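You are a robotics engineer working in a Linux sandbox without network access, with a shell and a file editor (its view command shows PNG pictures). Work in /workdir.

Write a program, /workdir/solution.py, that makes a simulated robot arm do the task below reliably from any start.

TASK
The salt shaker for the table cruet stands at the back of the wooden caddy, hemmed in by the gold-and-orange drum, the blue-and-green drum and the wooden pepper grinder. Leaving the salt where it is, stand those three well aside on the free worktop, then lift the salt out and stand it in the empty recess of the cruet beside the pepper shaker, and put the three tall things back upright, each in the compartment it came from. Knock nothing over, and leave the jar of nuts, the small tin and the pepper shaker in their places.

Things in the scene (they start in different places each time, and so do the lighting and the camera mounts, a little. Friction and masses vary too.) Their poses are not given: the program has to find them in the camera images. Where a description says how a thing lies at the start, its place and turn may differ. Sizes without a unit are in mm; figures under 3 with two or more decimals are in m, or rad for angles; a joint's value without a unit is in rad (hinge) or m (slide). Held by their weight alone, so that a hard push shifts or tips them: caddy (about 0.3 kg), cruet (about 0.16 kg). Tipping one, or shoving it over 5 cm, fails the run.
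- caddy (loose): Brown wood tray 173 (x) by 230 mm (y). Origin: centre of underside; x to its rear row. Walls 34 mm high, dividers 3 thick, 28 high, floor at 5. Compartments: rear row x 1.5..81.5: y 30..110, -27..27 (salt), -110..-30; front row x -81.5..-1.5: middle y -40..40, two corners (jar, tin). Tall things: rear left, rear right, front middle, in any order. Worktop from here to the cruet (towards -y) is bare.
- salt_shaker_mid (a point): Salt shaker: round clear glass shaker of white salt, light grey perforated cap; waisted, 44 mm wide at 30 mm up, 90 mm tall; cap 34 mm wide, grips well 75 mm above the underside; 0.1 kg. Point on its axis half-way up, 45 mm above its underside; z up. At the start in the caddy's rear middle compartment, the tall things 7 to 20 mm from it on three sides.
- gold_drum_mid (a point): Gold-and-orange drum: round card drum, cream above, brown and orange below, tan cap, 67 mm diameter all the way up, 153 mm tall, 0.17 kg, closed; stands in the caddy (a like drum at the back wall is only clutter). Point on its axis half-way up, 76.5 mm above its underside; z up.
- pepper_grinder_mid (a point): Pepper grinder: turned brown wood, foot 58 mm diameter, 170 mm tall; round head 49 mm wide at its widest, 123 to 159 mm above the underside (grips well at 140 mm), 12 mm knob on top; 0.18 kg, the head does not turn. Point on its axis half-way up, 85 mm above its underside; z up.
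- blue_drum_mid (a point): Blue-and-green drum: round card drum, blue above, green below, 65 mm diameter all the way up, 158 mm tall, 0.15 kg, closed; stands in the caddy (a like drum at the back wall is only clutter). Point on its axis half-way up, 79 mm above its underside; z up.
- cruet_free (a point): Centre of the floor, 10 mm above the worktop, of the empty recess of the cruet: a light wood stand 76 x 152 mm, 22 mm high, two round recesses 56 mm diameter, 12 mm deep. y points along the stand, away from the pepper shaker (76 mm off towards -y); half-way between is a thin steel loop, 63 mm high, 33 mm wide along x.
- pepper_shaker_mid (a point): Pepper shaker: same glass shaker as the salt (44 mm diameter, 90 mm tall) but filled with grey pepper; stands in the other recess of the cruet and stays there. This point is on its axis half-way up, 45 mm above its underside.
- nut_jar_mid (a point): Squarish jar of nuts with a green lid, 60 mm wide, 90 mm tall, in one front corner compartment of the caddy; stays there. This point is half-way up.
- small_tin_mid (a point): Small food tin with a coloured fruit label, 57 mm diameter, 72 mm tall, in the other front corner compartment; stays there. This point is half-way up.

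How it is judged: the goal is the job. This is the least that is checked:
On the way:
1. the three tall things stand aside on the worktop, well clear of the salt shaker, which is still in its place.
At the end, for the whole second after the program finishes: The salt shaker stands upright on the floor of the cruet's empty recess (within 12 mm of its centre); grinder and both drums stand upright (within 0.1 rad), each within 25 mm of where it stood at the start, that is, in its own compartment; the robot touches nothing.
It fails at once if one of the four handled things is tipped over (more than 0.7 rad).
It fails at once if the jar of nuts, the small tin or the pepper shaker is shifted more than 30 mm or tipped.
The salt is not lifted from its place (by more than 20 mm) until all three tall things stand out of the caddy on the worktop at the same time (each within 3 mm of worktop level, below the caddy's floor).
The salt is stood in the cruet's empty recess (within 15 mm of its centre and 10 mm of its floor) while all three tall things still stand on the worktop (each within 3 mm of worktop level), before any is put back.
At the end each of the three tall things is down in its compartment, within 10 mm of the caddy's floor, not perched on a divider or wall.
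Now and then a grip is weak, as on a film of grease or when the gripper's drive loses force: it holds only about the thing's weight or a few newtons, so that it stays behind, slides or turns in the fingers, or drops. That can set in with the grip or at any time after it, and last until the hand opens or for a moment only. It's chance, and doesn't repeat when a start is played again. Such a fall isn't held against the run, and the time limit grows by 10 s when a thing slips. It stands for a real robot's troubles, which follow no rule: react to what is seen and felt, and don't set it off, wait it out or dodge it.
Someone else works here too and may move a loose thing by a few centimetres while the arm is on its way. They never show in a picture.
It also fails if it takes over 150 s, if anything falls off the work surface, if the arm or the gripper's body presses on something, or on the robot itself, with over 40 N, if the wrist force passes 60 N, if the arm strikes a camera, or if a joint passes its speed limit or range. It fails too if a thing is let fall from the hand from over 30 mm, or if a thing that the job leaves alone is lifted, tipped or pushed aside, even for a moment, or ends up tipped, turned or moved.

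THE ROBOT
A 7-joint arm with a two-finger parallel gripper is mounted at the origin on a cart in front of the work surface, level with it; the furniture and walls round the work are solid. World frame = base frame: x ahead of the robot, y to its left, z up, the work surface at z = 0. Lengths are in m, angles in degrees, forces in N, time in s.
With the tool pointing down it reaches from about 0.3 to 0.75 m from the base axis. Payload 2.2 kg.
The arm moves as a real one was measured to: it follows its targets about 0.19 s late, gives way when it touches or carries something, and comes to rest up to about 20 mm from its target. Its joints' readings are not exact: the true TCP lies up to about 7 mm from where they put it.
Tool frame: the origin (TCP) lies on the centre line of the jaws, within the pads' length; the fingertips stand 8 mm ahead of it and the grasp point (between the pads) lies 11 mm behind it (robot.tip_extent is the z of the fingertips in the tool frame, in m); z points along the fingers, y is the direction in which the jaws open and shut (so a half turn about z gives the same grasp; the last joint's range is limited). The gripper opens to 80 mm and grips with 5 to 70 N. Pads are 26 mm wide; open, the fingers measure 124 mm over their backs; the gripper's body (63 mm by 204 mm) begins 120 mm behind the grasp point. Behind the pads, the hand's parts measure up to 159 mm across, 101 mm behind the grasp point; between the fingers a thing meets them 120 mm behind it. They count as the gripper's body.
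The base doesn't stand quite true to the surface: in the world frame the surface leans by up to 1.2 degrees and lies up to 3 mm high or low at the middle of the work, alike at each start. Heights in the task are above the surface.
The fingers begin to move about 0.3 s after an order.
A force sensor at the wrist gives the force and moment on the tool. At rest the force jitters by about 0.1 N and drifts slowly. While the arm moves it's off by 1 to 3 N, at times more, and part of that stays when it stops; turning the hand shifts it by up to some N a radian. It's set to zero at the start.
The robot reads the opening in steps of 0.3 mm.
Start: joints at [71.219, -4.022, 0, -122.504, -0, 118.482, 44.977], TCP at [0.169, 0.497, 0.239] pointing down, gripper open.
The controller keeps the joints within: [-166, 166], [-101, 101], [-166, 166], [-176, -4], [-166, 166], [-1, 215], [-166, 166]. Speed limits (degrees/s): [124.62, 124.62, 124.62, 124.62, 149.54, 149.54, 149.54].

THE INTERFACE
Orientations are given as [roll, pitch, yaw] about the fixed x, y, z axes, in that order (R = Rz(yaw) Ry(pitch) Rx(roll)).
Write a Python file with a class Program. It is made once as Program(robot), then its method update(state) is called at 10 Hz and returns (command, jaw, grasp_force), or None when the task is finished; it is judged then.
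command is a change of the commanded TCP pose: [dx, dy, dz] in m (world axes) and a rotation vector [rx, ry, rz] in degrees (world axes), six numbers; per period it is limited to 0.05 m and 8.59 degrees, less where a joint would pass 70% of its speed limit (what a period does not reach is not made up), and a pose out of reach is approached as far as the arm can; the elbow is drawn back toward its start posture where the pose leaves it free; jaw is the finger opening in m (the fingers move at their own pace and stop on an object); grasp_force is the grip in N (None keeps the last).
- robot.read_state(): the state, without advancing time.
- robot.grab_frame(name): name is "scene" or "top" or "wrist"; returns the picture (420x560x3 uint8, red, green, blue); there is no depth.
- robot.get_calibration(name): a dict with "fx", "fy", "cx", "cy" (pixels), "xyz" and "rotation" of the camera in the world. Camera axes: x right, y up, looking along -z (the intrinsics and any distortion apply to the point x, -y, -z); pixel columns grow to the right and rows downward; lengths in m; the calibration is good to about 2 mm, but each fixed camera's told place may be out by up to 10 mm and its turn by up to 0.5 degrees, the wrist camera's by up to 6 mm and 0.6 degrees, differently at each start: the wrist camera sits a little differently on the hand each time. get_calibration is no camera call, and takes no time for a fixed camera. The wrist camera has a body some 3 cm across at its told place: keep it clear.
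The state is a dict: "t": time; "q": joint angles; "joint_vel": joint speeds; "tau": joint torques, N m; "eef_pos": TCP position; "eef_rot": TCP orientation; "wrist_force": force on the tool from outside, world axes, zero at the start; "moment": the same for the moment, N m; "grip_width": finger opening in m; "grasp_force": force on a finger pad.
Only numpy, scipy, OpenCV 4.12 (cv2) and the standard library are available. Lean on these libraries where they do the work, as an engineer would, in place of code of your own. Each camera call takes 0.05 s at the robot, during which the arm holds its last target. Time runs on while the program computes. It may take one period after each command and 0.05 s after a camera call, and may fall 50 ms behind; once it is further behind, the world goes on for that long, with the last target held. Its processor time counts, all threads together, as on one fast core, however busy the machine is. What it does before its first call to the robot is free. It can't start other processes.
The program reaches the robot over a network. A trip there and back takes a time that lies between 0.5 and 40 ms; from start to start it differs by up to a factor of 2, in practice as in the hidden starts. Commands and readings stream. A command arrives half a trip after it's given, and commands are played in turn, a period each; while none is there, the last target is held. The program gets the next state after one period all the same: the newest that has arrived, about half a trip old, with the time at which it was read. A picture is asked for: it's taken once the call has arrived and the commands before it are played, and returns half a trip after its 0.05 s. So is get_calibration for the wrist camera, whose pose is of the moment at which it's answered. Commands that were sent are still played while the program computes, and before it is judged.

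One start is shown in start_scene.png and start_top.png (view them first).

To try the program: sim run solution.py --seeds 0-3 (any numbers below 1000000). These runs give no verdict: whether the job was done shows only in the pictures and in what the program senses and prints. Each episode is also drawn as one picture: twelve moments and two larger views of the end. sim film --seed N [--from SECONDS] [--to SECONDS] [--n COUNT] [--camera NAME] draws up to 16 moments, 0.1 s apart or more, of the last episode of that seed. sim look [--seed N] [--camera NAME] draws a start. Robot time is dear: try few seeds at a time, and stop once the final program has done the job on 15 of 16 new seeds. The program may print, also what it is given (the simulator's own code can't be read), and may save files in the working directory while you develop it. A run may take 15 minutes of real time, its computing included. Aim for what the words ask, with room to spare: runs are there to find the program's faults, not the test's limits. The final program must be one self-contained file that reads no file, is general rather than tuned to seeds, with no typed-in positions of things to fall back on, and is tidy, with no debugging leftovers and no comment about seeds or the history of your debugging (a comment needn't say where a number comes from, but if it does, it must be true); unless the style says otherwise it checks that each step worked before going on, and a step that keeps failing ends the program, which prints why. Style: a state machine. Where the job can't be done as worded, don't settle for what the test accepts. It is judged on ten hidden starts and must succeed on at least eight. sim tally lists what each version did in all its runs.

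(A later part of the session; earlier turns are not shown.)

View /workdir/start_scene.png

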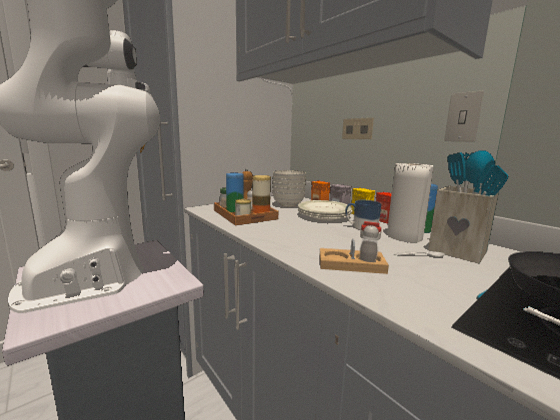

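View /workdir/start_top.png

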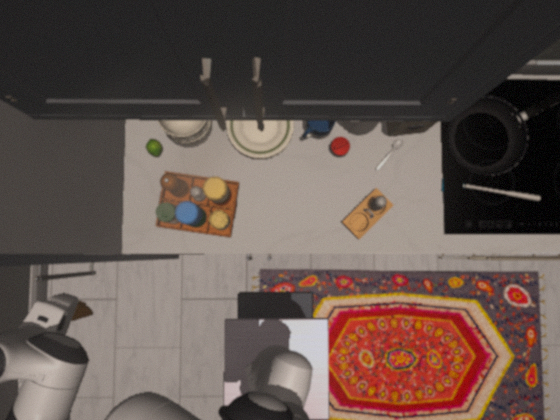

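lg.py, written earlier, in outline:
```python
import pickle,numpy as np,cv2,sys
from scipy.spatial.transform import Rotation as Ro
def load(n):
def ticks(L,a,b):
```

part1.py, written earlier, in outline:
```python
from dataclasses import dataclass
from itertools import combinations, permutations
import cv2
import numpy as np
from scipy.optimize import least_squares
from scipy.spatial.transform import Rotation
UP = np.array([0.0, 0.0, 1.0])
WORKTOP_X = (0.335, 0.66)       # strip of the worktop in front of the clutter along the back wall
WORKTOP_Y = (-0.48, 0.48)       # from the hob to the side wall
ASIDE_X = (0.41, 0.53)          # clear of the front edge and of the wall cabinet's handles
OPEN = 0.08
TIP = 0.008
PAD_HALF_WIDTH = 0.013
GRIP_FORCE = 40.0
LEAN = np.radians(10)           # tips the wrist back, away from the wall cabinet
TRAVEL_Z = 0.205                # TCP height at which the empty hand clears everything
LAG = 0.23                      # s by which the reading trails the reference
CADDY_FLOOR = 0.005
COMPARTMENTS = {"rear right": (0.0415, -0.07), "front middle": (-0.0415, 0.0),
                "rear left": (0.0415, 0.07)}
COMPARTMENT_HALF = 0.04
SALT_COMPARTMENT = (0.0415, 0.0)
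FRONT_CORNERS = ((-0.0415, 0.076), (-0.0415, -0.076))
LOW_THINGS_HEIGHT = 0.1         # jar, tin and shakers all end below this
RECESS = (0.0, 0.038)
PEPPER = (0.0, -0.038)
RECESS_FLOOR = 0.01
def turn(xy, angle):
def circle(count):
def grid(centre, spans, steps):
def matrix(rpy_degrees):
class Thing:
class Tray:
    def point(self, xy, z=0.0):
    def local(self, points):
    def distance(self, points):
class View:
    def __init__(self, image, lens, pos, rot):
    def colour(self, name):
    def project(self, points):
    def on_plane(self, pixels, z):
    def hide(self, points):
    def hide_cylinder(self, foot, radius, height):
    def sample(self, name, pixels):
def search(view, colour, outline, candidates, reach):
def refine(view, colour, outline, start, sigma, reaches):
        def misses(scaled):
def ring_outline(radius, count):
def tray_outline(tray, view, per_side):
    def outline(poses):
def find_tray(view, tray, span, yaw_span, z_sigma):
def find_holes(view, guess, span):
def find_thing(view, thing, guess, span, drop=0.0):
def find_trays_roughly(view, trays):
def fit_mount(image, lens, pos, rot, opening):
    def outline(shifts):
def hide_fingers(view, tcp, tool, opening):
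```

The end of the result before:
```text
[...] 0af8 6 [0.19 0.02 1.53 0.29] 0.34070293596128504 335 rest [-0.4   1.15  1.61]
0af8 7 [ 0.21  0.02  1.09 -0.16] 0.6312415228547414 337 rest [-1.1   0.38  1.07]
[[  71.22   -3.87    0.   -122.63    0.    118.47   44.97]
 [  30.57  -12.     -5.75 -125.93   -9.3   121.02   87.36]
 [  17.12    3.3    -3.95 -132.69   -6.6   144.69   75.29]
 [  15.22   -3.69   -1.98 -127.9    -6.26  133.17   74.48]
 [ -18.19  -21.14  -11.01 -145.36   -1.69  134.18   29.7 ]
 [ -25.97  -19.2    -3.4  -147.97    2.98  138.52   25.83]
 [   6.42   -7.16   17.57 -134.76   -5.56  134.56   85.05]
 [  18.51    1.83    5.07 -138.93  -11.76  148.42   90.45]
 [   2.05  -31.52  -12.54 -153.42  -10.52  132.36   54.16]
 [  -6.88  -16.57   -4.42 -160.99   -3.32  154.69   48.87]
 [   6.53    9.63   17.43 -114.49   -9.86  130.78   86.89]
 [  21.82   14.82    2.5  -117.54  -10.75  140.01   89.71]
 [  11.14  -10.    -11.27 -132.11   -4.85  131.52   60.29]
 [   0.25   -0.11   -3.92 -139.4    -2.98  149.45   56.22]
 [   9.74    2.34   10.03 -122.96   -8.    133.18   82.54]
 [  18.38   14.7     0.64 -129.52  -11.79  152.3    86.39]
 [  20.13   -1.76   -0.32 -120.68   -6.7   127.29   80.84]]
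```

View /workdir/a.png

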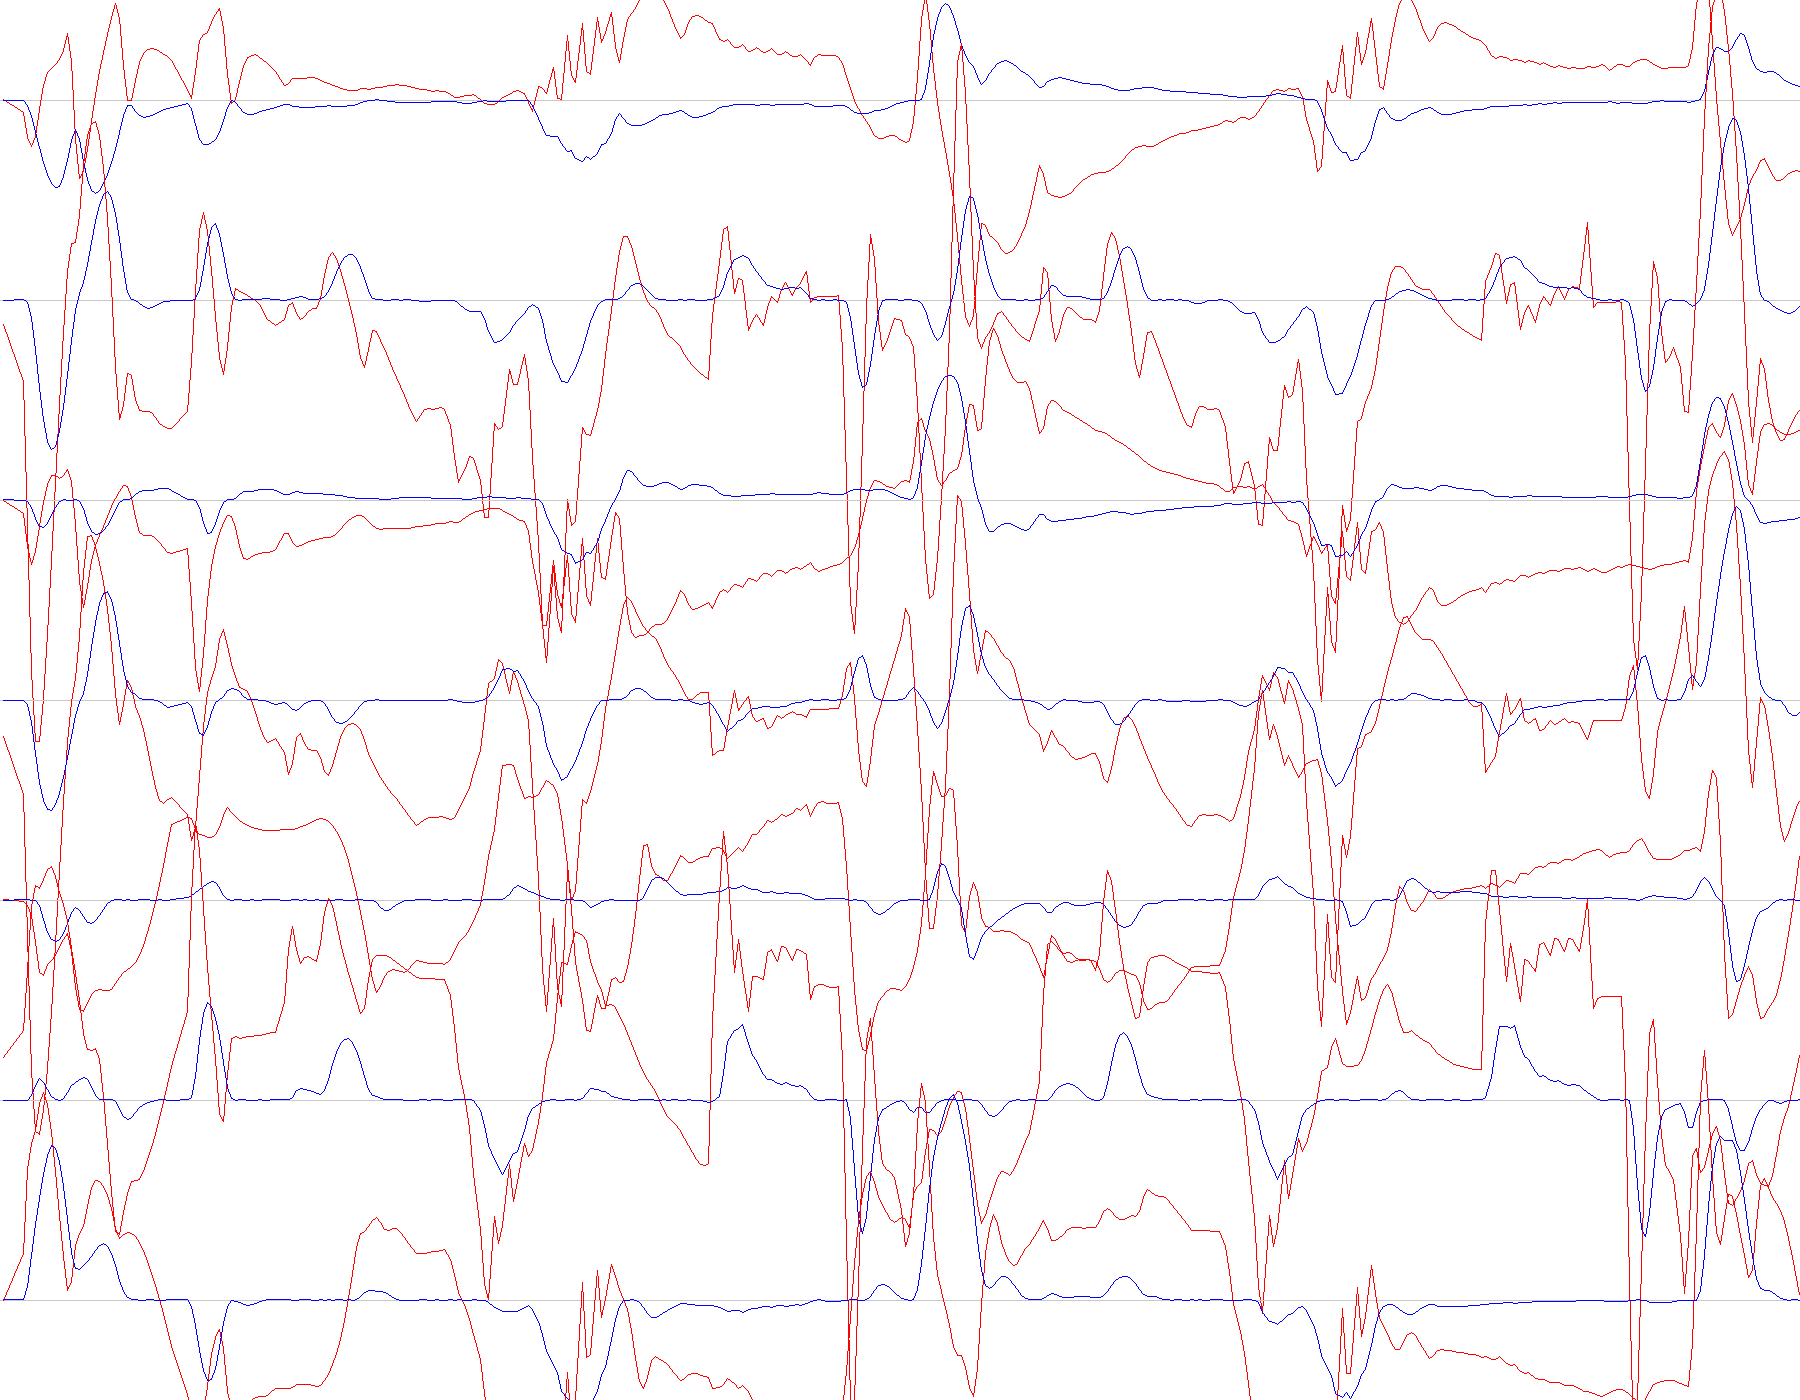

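```bash
cd /workdir; cat > model.py <<'E'
from lg import *
A_=[0,0,0,.0825,-.0825,0,.088];D_=[.333,0,.316,0,.384,0,.3043];AL=np.radians([0,-90,90,90,-90,90,90])
Q0=np.radians([71.219,-4.022,0,-122.504,0,118.482,44.977])
def fk(q):
    M=np.eye(4);ax=[];o=[]
    for i in range(7):
        c,s,ca,sa=np.cos(q[i]),np.sin(q[i]),np.cos(AL[i]),np.sin(AL[i])
        M=M@np.array([[c,-s,0,A_[i]],[s*ca,c*ca,-sa,-sa*D_[i]],[s*sa,c*sa,ca,ca*D_[i]],[0,0,0,1]]);ax.append(M[:3,2]);o.append(M[:3,3])
    ax=np.array(ax);o=np.array(o)
    return M[:3,3],M[:3,:3]@Ro.from_euler('z',45,degrees=True).as_matrix(),np.r_[np.cross(ax,M[:3,3]-o).T,ax.T]
def ik(q,p,R,k):
    for it in range(3):
        pp,RR,J=fk(q);e=np.r_[p-pp,Ro.from_matrix(R@RR.T).as_rotvec()];Ji=np.linalg.pinv(J)
        q=q+Ji@e+(k*(np.eye(7)-Ji@J)@(Q0-q) if it==0 else 0)
    return q
def targets(T,k):
    q=Q0.copy();p,R,_=fk(q);out=[]
    st=T[0][1];p0=st['eef_pos'];R0=Ro.from_euler('xyz',[180,0,st['eef_rot'][2]],degrees=True).as_matrix()
    for x in T:
        ref,b=x[2:4];Rs=(Ro.from_rotvec(b[3:])*Ro.from_euler('xyz',[np.pi,-ref[4],ref[3]])).as_matrix()
        q=ik(q,p+ref[:3]+b[:3]-p0,Rs@R0.T@R,k);out.append(q)
    return np.degrees(out)
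def simj(tt,qt,q0,D,off,tau,tau2,dt=.02):
    q=q0.copy();v=q*0;out=[]
    for x in qt:
        e=x-q-off;v+=(np.sign(e)*np.maximum(abs(e)-D,0)/tau-v)*(1-np.exp(-dt/tau2));q=q+v*dt;out.append(q)
    return np.array(out)
if __name__=='__main__':
  from scipy.optimize import least_squares
  np.set_printoptions(precision=3)
  T=[x for x in load('0af8') if x[0]=='tick']
  print(fk(Q0)[:2])
  t=np.array([x[1]['t'] for x in T]);q=np.array([x[1]['q'] for x in T])
  for k in (.01,.015,.02,.03,.05): print(k,np.std(targets(T,k)[:-2]-q[2:],0))
  k=.02
  qt=targets(T,k); tt=np.arange(0,t[-1],.02)
  tk=np.c_[t[1:]-.1,t[1:]].ravel();qk=np.stack([np.r_[qt[:1],qt[:-2]],qt[:-1]],1).reshape(-1,7)
  def res(x):
    x=x.reshape(5,7)
    u=np.array([np.interp(tt-x[4,j],tk,qk[:,j]) for j in range(7)]).T
    s=simj(tt,u,q[0],*x[:4]);return (np.array([np.interp(t,tt,s[:,j]) for j in range(7)]).T-q).ravel()
  sp=np.tile(np.eye(7),(len(t),5))
  r=least_squares(res,np.repeat([.7,0,.14,.03,.04],7),jac_sparsity=sp,bounds=(np.repeat([0,-3,.02,.005,-.05],7),3),x_scale=np.repeat([1,1,.1,.05,.05],7),max_nfev=40)
  print(r.x.reshape(5,7),r.fun.reshape(-1,7).std(0)); np.save('mod.npy',r.x.reshape(5,7))
E
python3 model.py
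```

```text
(array([0.169, 0.497, 0.239]), array([[ 0.947, -0.322,  0.   ],
       [-0.322, -0.947,  0.   ],
       [ 0.   , -0.   , -1.   ]]))
0.01 [ 9.548  3.393  9.39   1.811 10.73   2.336  7.881]
0.015 [ 9.239  3.353  9.06   1.806 10.601  2.307  7.773]
0.02 [ 8.965  3.305  8.765  1.801 10.47   2.28   7.669]
0.03 [ 8.598  3.214  8.367  1.794 10.26   2.235  7.509]
0.05 [ 8.407  3.092  8.142  1.786 10.039  2.181  7.352]
[[ 2.952  0.297  3.     0.836  2.271  2.029  0.008]
 [ 3.    -2.218 -3.     0.396 -3.    -0.79   2.988]
 [ 0.166  0.355  0.111  0.175  1.599  0.145  0.195]
 [ 0.685  0.025  0.298  0.066  0.007  0.098  0.205]
 [ 0.422 -0.004  0.188  0.09  -0.047  0.038  0.045]] [8.108 2.522 9.549 0.67  9.192 1.048 7.428]
```

```bash
cd /workdir; sed -i "s/@(Q0-q) if/@((Q0-q)*[0,0,1,0,0,0,0]) if/; s/'z',45,/'z',-45,/; s/for k in (.01,.015,.02,.03,.05)/for k in (.03,.05,.07,.1,.15,.2)/; s/  k=.02/  k=min((.03,.05,.07,.1,.15,.2),key=lambda k:np.std(targets(T,k)[:-2,2]-q[2:,2]))/" model.py; python3 model.py
```

```text
(array([0.169, 0.497, 0.239]), array([[ 0.322,  0.947,  0.   ],
       [ 0.947, -0.322,  0.   ],
       [ 0.   ,  0.   , -1.   ]]))
0.03 [4.977 1.92  4.878 1.745 2.149 1.792 2.587]
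0.05 [2.315 1.886 2.288 1.744 1.389 1.792 2.194]
0.07 [1.221 1.887 1.268 1.744 1.272 1.797 2.127]
0.1 [2.398 1.9   2.388 1.744 1.46  1.803 2.21 ]
0.15 [4.311 1.92  4.217 1.743 1.866 1.809 2.433]
0.2 [5.49  1.933 5.337 1.743 2.171 1.811 2.624]
[[ 0.168  0.626  0.096  0.616  1.159  1.475  1.181]
 [ 0.234 -0.737 -0.288  0.133 -0.138 -0.165  0.117]
 [ 0.149  0.149  0.254  0.142  0.163  0.17   0.118]
 [ 0.181  0.057  0.107  0.005  0.021  0.095  0.016]
 [ 0.037  0.133 -0.047  0.142  0.034  0.045  0.105]] [1.087 0.394 1.11  0.486 0.552 0.27  0.507]
```

```bash
cd /workdir; cat > ctl.py <<'E'
from model import *
import sys
src=open('part1.py').read()+open('part2.py').read(); exec(src)
M=np.array([[.4,.63,.4,.62,1.1,1.45,1.15],[0,-.74,0,.13,-.1,-.16,.1],[.15]*7,[.06,.057,.06,.03,.03,.08,.03],[.07,.11,.07,.12,.05,.05,.09]])
class Plant:
    def __init__(s,scale=1):
        s.qt=Q0.copy();s.p,s.R,_=fk(Q0);s.q=np.degrees(Q0);s.v=np.zeros(7);s.h=[s.q.copy()]*20;s.t=0;s.D=M[0]*scale
    def adv(s,a,b,n):
        for i in range(n):
            s.h.append(a+(b-a)*(i+1)/n);x=np.array([s.h[-1-int(M[4,j]*100)][j] for j in range(7)])
            e=x-s.q-M[1];s.v+=(np.sign(e)*np.maximum(abs(e)-s.D,0)/M[2]-s.v)*(1-np.exp(-.01/M[3]));s.q=s.q+s.v*.01;s.t+=.01
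    def step(s,c):
        s.p=s.p+c[:3];s.R=Ro.from_rotvec(c[3:],degrees=True).as_matrix()@s.R
        a=np.degrees(s.qt);s.qt=ik(s.qt,s.p,s.R,.07);s.adv(a,np.degrees(s.qt),10)
    def st(s):
        p,R,_=fk(np.radians(s.q));return dict(t=s.t,q=s.q,eef_pos=p,eef_rot=Ro.from_matrix(R).as_euler('xyz',degrees=True),wrist_force=np.zeros(3),grip_width=.08)
def jac(q): return fk(np.radians(q))[2]
def make(gain,ff,eps,smith,fast,drift):
  class A(Arm):
    def sense(s,st):
        super().sense(st); s.q=st['q']
        if not hasattr(s,'slack'): s.slack=np.zeros(7); s.u=s.sent; s.bs=[np.zeros(6)]*4
    def command(s):
        if not s.touching:
            error=s.error(s.earlier(LAG))
            error-=smith*(s.bias-.5*(s.bs[-3]+s.bs[-4]))
            travel=s.earlier(0)-s.earlier(2.2*LAG)
            error[:3]-=travel[:3]*(travel[:3]@error[:3])/(travel[:3]@travel[:3]+.008**2)
            error/=1+(travel[:2]@travel[:2])/fast**2+(travel[3]/.1)**2+(travel[4]/.03)**2
            s.bias=s.bias+gain*error
        s.bs.append(s.bias)
        pos=s.ref[:3]+s.bias[:3];rot=Rotation.from_rotvec(s.bias[3:])*tool_rotation(*s.ref[3:])
        J=jac(s.q);Ji=np.linalg.pinv(J)
        dq=np.degrees(Ji@np.r_[pos-s.u[0],(rot*s.u[1].inv()).as_rotvec()])-drift*.07*s.q[2]*(np.eye(7)-Ji@J)[2];s.u=pos,rot
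        s.slack=np.clip(s.slack+dq/eps,-1,1)
        f=J@np.radians(ff*M[0]*s.slack)
        pos=pos+f[:3];rot=Rotation.from_rotvec(f[3:])*rot
        c=np.r_[pos-s.sent[0],(rot*s.sent[1].inv()).as_rotvec(degrees=True)];s.sent=pos,rot;return c
  return A
def test(A,scale=1):
    P=Plant(scale);arm=A(P.st());tag=[''];rec={}
    def wait(n):
        for _ in range(n): yield
    def g():
        yield from arm.move([.29,.32,.28],.4,.4)
        for xy in ([.47,.12],[.41,-.15],[.42,.2],[.5,-.02],[.56,.27],[.43,0]):
            tag[0]='h';yield from arm.move([*xy,.205],0.1,.4)
            yield from wait(4);tag[0]='look';yield
            tag[0]='h';yield from arm.move([xy[0]+.002,xy[1]-.002,.205]);yield from wait(1)
            tag[0]='down';yield from arm.move([*arm.ref[:2],.11],speed=.12);yield from wait(3);tag[0]='end';yield
            tag[0]='h';arm.touching=True;yield from wait(6);arm.touching=False
            tag[0]='up';yield from arm.move([*arm.ref[:2],.205],speed=.15)
    for _ in g():
        P.step(arm.command());arm.sense(P.st());e=arm.error(arm.ref)
        rec.setdefault(tag[0],[]).append([np.linalg.norm(e[:2])*1e3,np.linalg.norm(e[:2]+.11*np.array([-e[4],e[3]]))*1e3])
    return ' '.join('%s %.1f/%.1f|%.1f'%(k,np.sqrt(np.mean(np.array(rec[k])[:,0]**2)),np.max(rec[k],0)[0],np.max(rec[k],0)[1]) for k in('look','down','end','up'))
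if __name__=='__main__':
  print('old',test(Arm))
  for a in [(.3,0,.2,0,.03,0),(.6,0,.2,1,.03,0),(.6,0,.2,.5,.03,0),(.2,.9,.15,0,.03,1),(.4,.9,.15,1,.03,1),(.4,.9,.3,1,.03,1),(.4,.7,.3,1,.03,1),(.4,.9,.5,1,.03,1),(.4,.9,.3,1,.03,0),(.25,.9,.3,1,.03,1),(.25,1,.3,1,.03,1),(.4,.9,.3,1,.1,1),(.6,.8,.4,1,.03,1)]:
    print(a,test(make(*a)),'  ||',test(make(*a),.75))
E
python3 ctl.py
```

```text
old look 10.6/15.0|17.1 down 6.9/14.7|18.2 end 5.4/6.2|8.1 up 3.4/4.7|5.9
(0.3, 0, 0.2, 0, 0.03, 0) look 8.0/10.2|12.6 down 4.3/13.5|17.2 end 5.1/5.8|7.4 up 3.6/5.6|7.0   || look 7.2/10.7|13.1 down 3.9/11.4|14.7 end 5.3/6.1|7.8 up 3.4/5.4|6.9
(0.6, 0, 0.2, 1, 0.03, 0) look 7.9/10.9|12.5 down 3.3/11.1|14.1 end 3.2/3.8|5.1 up 3.3/5.7|7.1   || look 7.0/10.7|12.5 down 2.9/9.3|11.9 end 3.2/3.6|4.9 up 3.2/5.4|6.9
(0.6, 0, 0.2, 0.5, 0.03, 0) look 8.9/12.9|14.6 down 3.7/10.8|13.7 end 3.1/4.0|5.4 up 3.0/5.8|7.4   || look 7.4/11.0|12.7 down 3.4/8.8|11.3 end 2.9/3.4|4.6 up 2.9/5.8|7.5
(0.2, 0.9, 0.15, 0, 0.03, 1) look 5.1/7.5|10.0 down 3.5/5.8|7.6 end 5.2/5.7|7.5 up 4.4/6.5|9.0   || look 4.5/6.2|8.1 down 3.6/6.4|8.7 end 4.9/5.3|7.0 up 4.5/6.8|9.3
(0.4, 0.9, 0.15, 1, 0.03, 1) look 4.7/6.6|8.2 down 3.0/5.2|6.8 end 3.8/4.3|5.7 up 3.6/5.5|7.6   || look 3.8/5.6|7.0 down 3.0/4.6|6.3 end 3.7/4.1|5.4 up 3.6/5.5|7.8
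(0.4, 0.9, 0.3, 1, 0.03, 1) look 5.5/9.6|12.7 down 3.1/5.6|7.4 end 4.0/4.6|6.0 up 3.7/5.8|8.0   || look 4.8/6.9|8.7 down 3.3/6.7|8.8 end 4.0/4.3|5.6 up 3.7/6.2|8.4
(0.4, 0.7, 0.3, 1, 0.03, 1) look 5.8/10.2|13.4 down 3.0/6.2|8.1 end 4.1/4.7|6.2 up 3.7/5.7|7.7   || look 5.1/8.1|10.6 down 3.1/5.7|7.3 end 4.0/4.4|5.8 up 3.7/5.8|8.0
(0.4, 0.9, 0.5, 1, 0.03, 1) look 5.6/10.6|14.4 down 3.2/6.1|7.8 end 4.1/4.7|6.1 up 4.0/6.8|9.1   || look 5.2/8.5|11.7 down 3.7/8.8|11.5 end 4.1/4.5|5.8 up 4.1/7.4|9.9
(0.4, 0.9, 0.3, 1, 0.03, 0) look 5.5/7.4|8.5 down 3.7/7.4|9.6 end 3.9/4.4|5.8 up 3.7/5.8|8.0   || look 5.1/6.8|7.1 down 3.9/7.1|9.6 end 3.9/4.3|5.5 up 3.7/6.0|8.1
(0.25, 0.9, 0.3, 1, 0.03, 1) look 5.4/9.8|13.5 down 3.4/6.4|8.4 end 4.3/5.0|6.6 up 4.6/6.9|9.4   || look 5.2/7.4|10.3 down 3.7/7.4|10.0 end 4.2/4.6|5.9 up 4.6/7.1|9.6
(0.25, 1, 0.3, 1, 0.03, 1) look 5.5/9.5|13.2 down 3.6/6.9|9.2 end 4.2/4.9|6.5 up 4.6/7.1|9.6   || look 5.4/7.4|9.5 down 3.8/8.1|10.9 end 4.2/4.7|6.0 up 4.6/7.2|9.8
(0.4, 0.9, 0.3, 1, 0.1, 1) look 5.2/8.6|9.2 down 3.2/6.0|7.1 end 4.0/4.5|5.9 up 3.7/5.9|8.1   || look 5.1/9.5|10.6 down 3.0/5.0|6.7 end 4.0/4.4|5.7 up 3.7/5.9|8.1
(0.6, 0.8, 0.4, 1, 0.03, 1) look 5.8/10.1|12.9 down 2.9/5.1|6.7 end 3.7/4.1|5.4 up 3.2/5.4|7.2   || look 5.1/7.9|9.9 down 3.2/6.8|8.8 end 3.6/4.0|5.2 up 3.2/6.0|8.0
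```

```bash
cd /workdir; python3 - <<'E'
s=open('ctl.py').read()
s=s.replace("M=np.array([[.4","M=np.array([[.4").replace("[.15]*7,[.06,.057,.06,.03,.03,.08,.03],[.07,.11,.07,.12,.05,.05,.09]","[.15,.149,.15,.142,.163,.17,.118],[.06,.057,.06,.01,.02,.095,.016],[.08,.131,.08,.141,.04,.051,.101]")
s=s.replace("def make(gain,ff,eps,smith,fast,drift)","def make(gain,ff,eps,smith,fast,drift,lead=0)")
s=s.replace("f=J@np.radians(ff*M[0]*s.slack)","f=J@np.radians(ff*M[0]*s.slack+lead*(M[2]+M[4]-.23)/.1*(dq if 0 else np.degrees(Ji@np.r_[s.ref[:3]-s.history[-1][1:4],0,0,0])))")
s=s[:s.index("  for a in [")]+'''  for a in [(.6,0,.2,1,.03,0),(.6,0,.2,1,.03,0,1),(.4,.9,.15,1,.03,1),(.4,.9,.15,1,.03,1,1),(.6,.8,.15,1,.03,1,1),(.6,.9,.1,1,.03,1,1),(.3,.9,.1,1,.03,1,1),(.3,1,.1,1,.03,1,1),(.3,.9,.1,1,.01,1,1)]:
    print(a,test(make(*a)),'  ||',test(make(*a),.75))
'''
open('ctl.py','w').write(s)
E
python3 ctl.py
```

```text
old look 10.7/16.9|19.2 down 7.6/15.4|18.8 end 4.0/4.9|6.7 up 3.9/6.3|8.2
(0.6, 0, 0.2, 1, 0.03, 0) look 8.2/10.9|12.9 down 3.2/10.7|13.6 end 3.0/3.7|5.0 up 2.9/4.3|5.3   || look 7.3/11.2|13.4 down 2.7/8.7|11.1 end 3.1/3.5|4.7 up 2.9/4.4|5.6
(0.6, 0, 0.2, 1, 0.03, 0, 1) look 6.2/8.4|10.0 down 2.5/7.0|8.5 end 1.0/1.2|1.6 up 1.3/2.9|4.4   || look 5.2/6.2|7.7 down 1.9/5.0|6.2 end 0.9/1.0|1.4 up 1.2/2.4|3.8
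(0.4, 0.9, 0.15, 1, 0.03, 1) look 5.0/7.8|10.2 down 2.7/4.9|6.5 end 3.8/4.3|5.7 up 3.2/5.0|6.7   || look 4.2/6.3|7.9 down 2.8/4.5|6.0 end 3.5/3.9|5.1 up 3.3/5.2|7.0
(0.4, 0.9, 0.15, 1, 0.03, 1, 1) look 3.7/4.9|6.2 down 1.1/2.4|3.4 end 0.9/1.3|1.7 up 1.6/3.1|3.8   || look 2.4/3.8|5.3 down 1.5/3.7|5.1 end 0.9/1.4|1.8 up 1.8/3.0|3.4
(0.6, 0.8, 0.15, 1, 0.03, 1, 1) look 4.2/5.9|7.1 down 0.9/2.5|3.2 end 0.8/1.1|1.6 up 1.5/2.9|3.8   || look 2.5/3.3|4.6 down 1.1/3.6|5.0 end 0.8/1.2|1.6 up 1.6/2.8|3.3
(0.6, 0.9, 0.1, 1, 0.03, 1, 1) look 3.6/5.0|6.0 down 0.9/2.2|3.2 end 0.8/1.2|1.6 up 1.5/2.8|3.5   || look 1.5/2.4|3.4 down 1.0/2.2|2.8 end 0.9/1.3|1.7 up 2.8/4.7|5.8
(0.3, 0.9, 0.1, 1, 0.03, 1, 1) look 3.6/4.6|5.8 down 1.1/2.5|3.5 end 0.9/1.3|1.7 up 1.6/3.0|3.8   || look 2.2/3.8|5.3 down 1.3/2.8|4.1 end 1.0/1.5|1.9 up 1.8/3.5|4.0
(0.3, 1, 0.1, 1, 0.03, 1, 1) look 3.0/4.2|5.7 down 1.1/2.4|3.2 end 1.0/1.5|1.9 up 1.6/3.0|3.6   || look 2.0/3.3|4.7 down 1.6/3.7|5.3 end 1.1/1.6|2.1 up 2.7/5.0|6.1
(0.3, 0.9, 0.1, 1, 0.01, 1, 1) look 4.3/7.0|8.8 down 1.0/2.3|3.0 end 0.9/1.3|1.7 up 1.6/3.0|3.8   || look 3.4/6.7|8.7 down 1.3/3.1|4.0 end 1.0/1.5|1.9 up 1.8/3.3|3.8
```

```bash
cd /workdir; cat > t3.py <<'E'
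from lg import *
from part1 import *
T=make_things()
def views(L):
    lens=[x[2] for x in L if x[0]=='cal' and x[1]=='wrist'][0]
    for x in L:
        if x[0]=='state': s,name=x[1],x[3]
        if x[0]=='pic': im,st=x[2],x[3]
        if x[0]=='view':
            v=View(im,lens,x[1],x[2]); hide_fingers(v,x[3],x[4],st['grip_width']); v.tcp,v.tool=x[3],x[4]; v.im=im
            yield v,s,name,st,x
if __name__=='__main__':
 for n in('ca59','0af8'):
  k=0
  for v,s,name,st,x in views(load(n)):
    k+=1
    if s in('lift','carry','lower') and k%3: continue
    key=[k for k,t in T.items() if t.name==name]
    if not key: continue
    t=T[key[0]]; g=x[6][key[0]] if x[5] is None else v.tcp+v.tool@x[5]
    if key[0]=='salt':
        h=(v.colour('holes')>0); _,_,stats,px=cv2.connectedComponentsWithStats(h.astype('uint8')); sp=v.on_plane(px[1:],g[2]+.089); m=np.linalg.norm(sp-g-[0,0,.089],axis=1)<.012
        c=find_holes(v,g+[0,0,.089],.01)
        print('%.1f'%st['t'],s,'w',round(st['grip_width']*1e3,1),None if c is None else ((c-g)*1e3,np.linalg.norm(sp[m]-c,axis=1)*1e3),stats[1:,4][m])
    else:
        p=find_thing(v,t,g+.012*UP,.008,.036)
        print('%.1f'%st['t'],s,key[0],'w',round(st['grip_width']*1e3,1),None if p is None else (p-g)*1e3)
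E
python3 t3.py
```

```text
6.8 reach gold w 79.9 [-0.7  0.3 -1.2]
9.7 grasp gold w 64.1 [0.2 0.5 0.8]
10.8 lift gold w 64.1 [-1.2 -0.4 -0.1]
11.9 carry gold w 64.1 [-0.3 -0.  -0.3]
13.0 carry gold w 64.1 [-1.2 -1.1 -0.5]
15.2 lower gold w 64.1 [ 0.3 -0.3 -0.4]
17.5 lower gold w 64.1 [-0.3 -0.1 -0.3]
18.6 lower gold w 64.1 [-0.3 -0.1 -0.4]
21.5 verify gold w 79.9 [-1.4  0.3 -1.8]
24.8 reach blue w 79.9 [-0.1  0.4 -1. ]
27.8 grasp blue w 62.1 [-0.1  1.5 -0.1]
28.2 lift blue w 62.1 [ 0.  -0.2 -0. ]
29.3 lift blue w 62.1 [-1.2  1.6 -0.4]
30.4 carry blue w 62.1 [ 2.4 -1.5  0.3]
31.5 carry blue w 62.1 [-0.3 -1.3 -0.1]
34.0 lower blue w 62.1 [ 0.3 -0.3  0. ]
35.1 lower blue w 62.1 [-0.1 -0.  -0.1]
36.2 lower blue w 62.1 [-0.5  0.  -0.2]
38.9 verify blue w 79.9 [-0.6 -1.  -0.2]
42.2 reach grinder w 79.9 [ 2.9 -1.1  9.6]
46.7 grasp grinder w 44.1 [1.5 0.2 7.5]
47.4 lift grinder w 44.1 [-1.2 -0.4 -0. ]
48.5 lift grinder w 44.1 [-0.7  1.5 -0.1]
49.6 carry grinder w 44.1 [2.4 1.1 0.2]
51.9 carry grinder w 44.1 [-0.7  0.5 -0.1]
53.6 lower grinder w 44.1 [ 2.7 -0.7  0.4]
54.7 lower grinder w 44.1 [ 0.   0.3 -0.1]
57.9 verify grinder w 79.9 [-1.4 -1.2  2.8]
60.6 reach w 79.9 (array([-1.5, -0.2, 89. ]), array([6. , 6. , 6. , 0.3, 6.1, 6. , 5.9])) [5 5 5 4 4 5 4]
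62.3 reach w 79.9 (array([-0.5,  1.4, 89. ]), array([6. , 6.1, 6. , 0.2, 6. , 6. , 6. ])) [10  8 11  9  9 10 10]
65.2 grasp w 30.6 (array([-0.2,  0.1, 89. ]), array([6.1, 6.2, 6.1, 0.2, 6.1, 6.1, 6.1])) [18 19 18 21 18 17 18]
66.3 lift w 30.6 (array([-0.4,  0.4, 89. ]), array([6.1, 6.2, 6.1, 0.2, 6.1, 6.1, 6.1])) [18 19 18 21 18 17 18]
67.4 lift w 30.6 (array([ 0.4,  0.4, 89. ]), array([6.1, 6.2, 6.1, 0.2, 6.1, 6.1, 6.1])) [18 19 18 21 19 18 18]
68.5 carry w 30.6 (array([ 0.3, -0. , 89. ]), array([6.1, 6.2, 6.1, 0.2, 6.1, 6.1, 6.1])) [18 19 18 21 19 18 18]
69.6 carry w 30.6 (array([ 1. , -1.1, 89. ]), array([6.1, 6.2, 6.1, 0.2, 6.1, 6.1, 6.1])) [18 18 18 21 19 18 18]
70.7 carry w 30.6 (array([-0.2,  1.1, 89. ]), array([6.1, 6.2, 6.1, 6.1, 0.2, 6.1, 6.1])) [17 19 18 20 21 18 19]
72.2 carry w 30.6 (array([ 0.5, -0.1, 89. ]), array([6.1, 6.2, 6.1, 6.1, 0.2, 6.1, 6.1])) [17 19 17 20 21 19 19]
6.9 reach blue w 79.9 [-1.3  1.2 -0.9]
11.2 grasp blue w 62.5 [0.3 0.5 1.5]
12.3 lift blue w 62.5 [-0.9  0.  -0.2]
13.4 carry blue w 62.5 [ 0.2 -0.2  0. ]
14.5 carry blue w 62.5 [ 3.  -2.3  0.6]
16.8 carry blue w 62.5 [-0.5  0.2  0. ]
18.2 lower blue w 62.5 [ 2.2 -1.8  0.6]
19.3 lower blue w 62.5 [-0.1  0.   0.1]
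22.4 verify blue w 79.9 [-0.7 -0.8 -1. ]
25.8 reach gold w 79.9 [ 2.4 -0.5  1.4]
30.5 grasp gold w 63.4 [-0.7  0.5  0.6]
30.9 lift gold w 63.4 [-0.   0.   0.1]
32.0 lift gold w 63.4 [-0.1  0.4 -0. ]
33.1 carry gold w 63.4 [1.9 0.3 0.2]
34.2 carry gold w 63.4 [ 0.3 -1.4  0. ]
37.2 lower gold w 63.4 [ 0.6 -0.3  0. ]
38.3 lower gold w 63.4 [ 0.2 -0.3 -0. ]
39.4 lower gold w 63.4 [ 0.2 -0.2 -0.1]
41.9 verify gold w 79.9 [-0.7  0.5 -1.3]
45.2 reach grinder w 79.9 [ 0.  -1.6  3.9]
49.1 grasp grinder w 44.4 [-0.9 -2.2  5.3]
49.9 lift grinder w 44.4 [-0.7 -1.   0.1]
50.9 lift grinder w 44.4 [ 1.3 -0.8  0.3]
52.0 carry grinder w 44.4 [5.4 0.5 0.3]
53.2 carry grinder w 44.4 [ 0.3 -2.2  0.4]
55.3 lower grinder w 44.4 [ 4.  -1.4  0.6]
56.4 lower grinder w 44.4 [ 0.5 -1.4  0.3]
59.7 verify grinder w 79.9 [ 0.9  0.9 -0.9]
62.3 reach w 79.9 (array([-1.6,  0.4, 89. ]), array([6.1, 6. , 0.2, 6.2, 6.1, 6. , 6. ])) [5 5 5 4 6 4 5]
63.8 reach w 79.9 (array([ 0.8,  1.5, 89. ]), array([6.2, 6.1, 6.2, 6.4, 0.1, 6.1, 6.1])) [10  9 10 13  9  8 11]
67.6 grasp w 30.3 (array([-1.2, -0.8, 89. ]), array([6.1, 6.1, 6.2, 6.2, 0.2, 1.7, 6.1, 6.1])) [16 18 16 20 17  3 18 15]
68.7 lift w 30.3 (array([ 0.4, -0.4, 89. ]), array([6.2, 6.1, 6.1, 6.1, 0.2, 6.1, 6.1])) [17 19 16 17 17 17 15]
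69.8 lift w 30.3 (array([ 0.6, -0.1, 89. ]), array([6.2, 6.1, 6.2, 6. , 0.4, 6.1, 6.1])) [16 17 18 19 22 19 14]
70.9 carry w 30.3 (array([ 0.9, -0.2, 89. ]), array([6.3, 6.1, 6.1, 6.1, 0.2, 6.1, 6.1])) [22 18 19 17 19 19 14]
72.0 carry w 30.3 (array([ 2.1, -0.8, 89. ]), array([6.2, 6.1, 6.1, 6.1, 0.2, 6.1, 6.1])) [18 17 19 17 18 16 14]
72.8 carry w 30.3 (array([ 0.1, -0.6, 89. ]), array([6.2, 6.1, 1.4, 6.1, 6.2, 0.2, 6.1, 6.1])) [17 19  1 20 16 22 16 15]
73.9 carry w 30.3 (array([-0.1,  0.5, 89. ]), array([7.6, 6.2, 6.1, 6.1, 6.2, 0.2, 1.7, 6. , 6.1])) [ 2 17 17 19 16 20  2 17 14]
```

```bash
cd /workdir; python3 lg.py ca59 45.5 48; python3 lg.py ca59 54.5 56.5; python3 -c "
from lg import *
sheet(load('ca59'),42,48.2,1,3,scale=1)"
```

View /workdir/a.png

```text
45.58 grasp   [475.5 235.9 131.7] [ 1.2  0.6 -1.4] [ 0.1 -0.1 -0. ] b [ 0.4 -2.   4.1] F [ 0.2 -1.1  0.1] w 79.9 0
45.67 grasp   [475.5 235.9 131.7] [ 1.2  0.7 -1.4] [ 0.1 -0.1 -0. ] b [-0.  -2.2  4.6] F [ 0.1 -1.2  0. ] w 79.9 0
45.77 grasp   [475.5 235.9 131.7] [ 1.1  0.7 -1.4] [ 0.1 -0.1 -0. ] b [-0.  -2.2  4.6] F [ 0.1 -1.1 -0. ] w 79.9 0
45.88 grasp   [475.5 235.9 131.7] [ 1.1  0.7 -1.4] [ 0.1 -0.1 -0. ] b [-0.  -2.2  4.6] F [ 0.3 -1.1  0. ] w 79.9 0
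45.98 grasp   [475.5 235.9 131.7] [ 1.1  0.8 -1.2] [ 0.1 -0.1 -0. ] b [-0.  -2.2  4.6] F [ 0.2 -1.1  0.1] w 79.9 0
46.08 grasp   [475.5 235.9 131.7] [ 1.1  0.8 -1.1] [ 0.1 -0.1 -0. ] b [-0.  -2.2  4.6] F [ 0.2 -1.   0. ] w 79.9 0
46.17 grasp   [475.5 235.9 131.7] [ 1.1  0.8 -1. ] [ 0.1 -0.1 -0. ] b [-0.  -2.2  4.6] F [ 0.2 -1.1 -0. ] w 75.3 0
46.27 grasp   [475.5 235.9 131.7] [ 1.1  0.8 -1. ] [ 0.1 -0.1 -0. ] b [-0.  -2.2  4.6] F [ 0.2 -1.1 -0. ] w 66.0 0
46.38 grasp   [475.5 235.9 131.7] [ 1.   0.8 -1. ] [ 0.1 -0.1 -0. ] b [-0.  -2.2  4.6] F [ 0.3 -1.1 -0. ] w 56.0 0
46.48 grasp   [475.5 235.9 131.7] [ 1.   0.8 -1. ] [ 0.1 -0.1 -0. ] b [-0.  -2.2  4.6] F [ 0.1 -1.2  0. ] w 46.0 4
46.58 grasp   [475.5 235.9 131.7] [ 1.   0.8 -1. ] [ 0.1 -0.1 -0. ] b [-0.  -2.2  4.6] F [ 0.3 -1.1 -0.2] w 44.1 40
      held [ 2.8 -0.2 -7.1]
46.67 lift    [475.5 236.  132.9] [ 1.   0.7 -2.1] [ 0.1 -0.1 -0. ] b [-0.4 -2.5  4.9] F [ 0.3 -1.1 -0. ] w 44.1 40
46.90 lift    [475.5 236.2 135.6] [ 1.   0.4 -4.9] [ 0.1 -0.1 -0. ] b [-0.7 -2.7  5.2] F [ 0.3 -1.2 -0.1] w 44.1 40
      held [-0.1 -0.   0.1]
47.00 lift    [475.5 236.6 138.9] [ 1.   0.1 -8.1] [ 0.1 -0.1 -0. ] b [-1.  -3.   5.6] F [ 0.4 -1.  -0.7] w 44.1 40
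47.17 lift    [475.5 236.8 141.6] [  0.8  -0.1 -10.5] [ 0.1 -0.1  0. ] b [-1.3 -3.2  6.1] F [ 0.5 -1.2 -1.7] w 44.1 40
47.27 lift    [475.5 236.9 142.7] [  1.    0.1 -10.7] [ 0.1 -0.2  0. ] b [-1.7 -3.6  6.7] F [ 0.3 -1.3 -1.6] w 44.1 40
      held [-1.2  0.4 -0.2]
47.37 lift    [475.5 236.9 145.3] [  1.6   0.6 -11.1] [ 0.2 -0.4  0.1] b [-2.2 -4.   7.3] F [ 0.1 -0.9 -1.5] w 44.1 40
47.53 lift    [475.5 236.9 152.4] [  1.3   0.4 -13.8] [ 0.2 -0.6  0.1] b [-2.6 -4.2  7.8] F [ 0.3 -1.2 -1.8] w 44.1 40
47.63 lift    [475.5 236.9 162.9] [  0.8   0.  -22.3] [ 0.1 -0.6  0.1] b [-2.9 -4.2  8. ] F [ 0.2 -1.6 -1.6] w 44.1 40
      held [-0.6 -0.9 -0.1]
47.73 lift    [475.5 236.9 175.6] [ -0.4  -1.1 -32.7] [-0.  -0.4  0. ] b [-2.8 -3.8  8.1] F [ 0.3 -1.  -1.9] w 44.1 40
47.90 lift    [475.5 236.9 189.4] [ -1.9  -3.3 -36.4] [-0.4 -0.3 -0.1] b [-2.1 -2.7  8.1] F [ 0.2 -1.1 -1.6] w 44.1 40
48.00 lift    [475.5 236.9 203.3] [ -1.8  -3.9 -42. ] [-0.6 -0.3 -0.2] b [-1.5 -1.5  8.2] F [ 0.1 -1.3 -2.7] w 44.1 40
      held [-0.8 -3.   0. ]
54.56 lower   [529.7 -47.2 135.9] [ 1.2 -0.3 15.1] [-0.  -0.1 -0. ] b [ 7.6 -0.4  8.1] F [ 0.1 -1.2 -1.5] w 44.1 40
      held [-0.1 -0.3  0.2]
54.66 lower   [529.7 -47.2 132.9] [ 1.9 -0.3 15.3] [-0.  -0.1 -0. ] b [ 7.  -0.4  7.8] F [ 0.3 -1.  -1.3] w 44.1 40
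54.83 lower   [529.7 -47.2 130.1] [ 1.8 -0.1 12.8] [ 0. -0. -0.] b [ 6.4 -0.3  7.4] F [ 0.3 -1.3 -1.6] w 44.1 40
54.92 lower   [529.7 -47.2 127.5] [ 1.6 -0.  12.8] [ 0. -0. -0.] b [ 5.9 -0.3  6.9] F [ 0.3 -1.3 -1.2] w 44.1 40
      held [ 0.2 -0.2  0.1]
55.02 lower   [529.7 -47.2 125.2] [ 1.3  0.  12.7] [ 0. -0.  0.] b [ 5.5 -0.3  6.5] F [-0.  -1.2 -1.2] w 44.1 40
55.19 lower   [529.7 -47.2 123. ] [ 0.3  0.1 10.2] [0. 0. 0.] b [ 5.4 -0.4  6. ] F [ 0.5 -1.1 -1.7] w 44.1 40
55.29 lower   [529.7 -47.2 121. ] [-0.1  0.1 10. ] [0. 0. 0.] b [ 5.4 -0.4  5.5] F [ 0.3 -1.2 -1.3] w 44.1 40
      held [-0.1 -0.2 -0.2]
55.39 lower   [529.7 -47.2 119. ] [-0.3  0.2 10. ] [0. 0. 0.] b [ 5.5 -0.4  5.1] F [ 0.3 -1.1 -1.2] w 44.1 40
55.56 release [529.7 -47.2 127.7] [1.  0.3 1. ] [ 0.  -0.3  0. ] b [ 5.5 -0.4  5.1] F [-0.8 -1.1  2.2] w 44.1 40
55.66 release [529.7 -47.2 127.7] [1.2 0.2 1. ] [ 0.  -0.3  0. ] b [ 5.5 -0.4  5.1] F [-1.2 -1.   3.6] w 44.1 40
55.76 release [529.7 -47.2 127.7] [1.2 0.2 1. ] [ 0.  -0.3  0. ] b [ 5.5 -0.4  5.1] F [-0.7 -1.1  1.9] w 44.1 40
55.86 release [529.7 -47.2 127.7] [1.2 0.2 1. ] [ 0.  -0.3  0. ] b [ 5.5 -0.4  5.1] F [-0.8 -1.1  1.9] w 44.1 40
55.96 release [529.7 -47.2 127.7] [1.2 0.2 1. ] [ 0.  -0.3  0. ] b [ 5.5 -0.4  5.1] F [-0.7 -1.1  1.9] w 44.1 40
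56.06 release [529.7 -47.2 127.7] [1.3 0.3 1. ] [ 0.  -0.3  0. ] b [ 5.5 -0.4  5.1] F [ 0.1 -1.2  0.2] w 48.9 0
56.16 release [529.7 -47.2 127.7] [1.2 0.2 1. ] [ 0.  -0.3  0. ] b [ 5.5 -0.4  5.1] F [ 0.1 -1.2  0.2] w 58.3 0
56.26 release [529.7 -47.2 127.7] [1.2 0.1 1. ] [ 0.  -0.3  0. ] b [ 5.5 -0.4  5.1] F [ 0.2 -1.2  0.2] w 68.3 0
56.36 release [529.7 -47.2 127.7] [1.2 0.1 1. ] [ 0.  -0.3 -0. ] b [ 5.5 -0.4  5.1] F [ 0.  -1.3  0.2] w 77.6 0
56.46 release [529.7 -47.2 127.7] [1.2 0.  1. ] [ 0.  -0.3 -0. ] b [ 5.5 -0.4  5.1] F [ 0.2 -1.2  0.1] w 79.5 0
```

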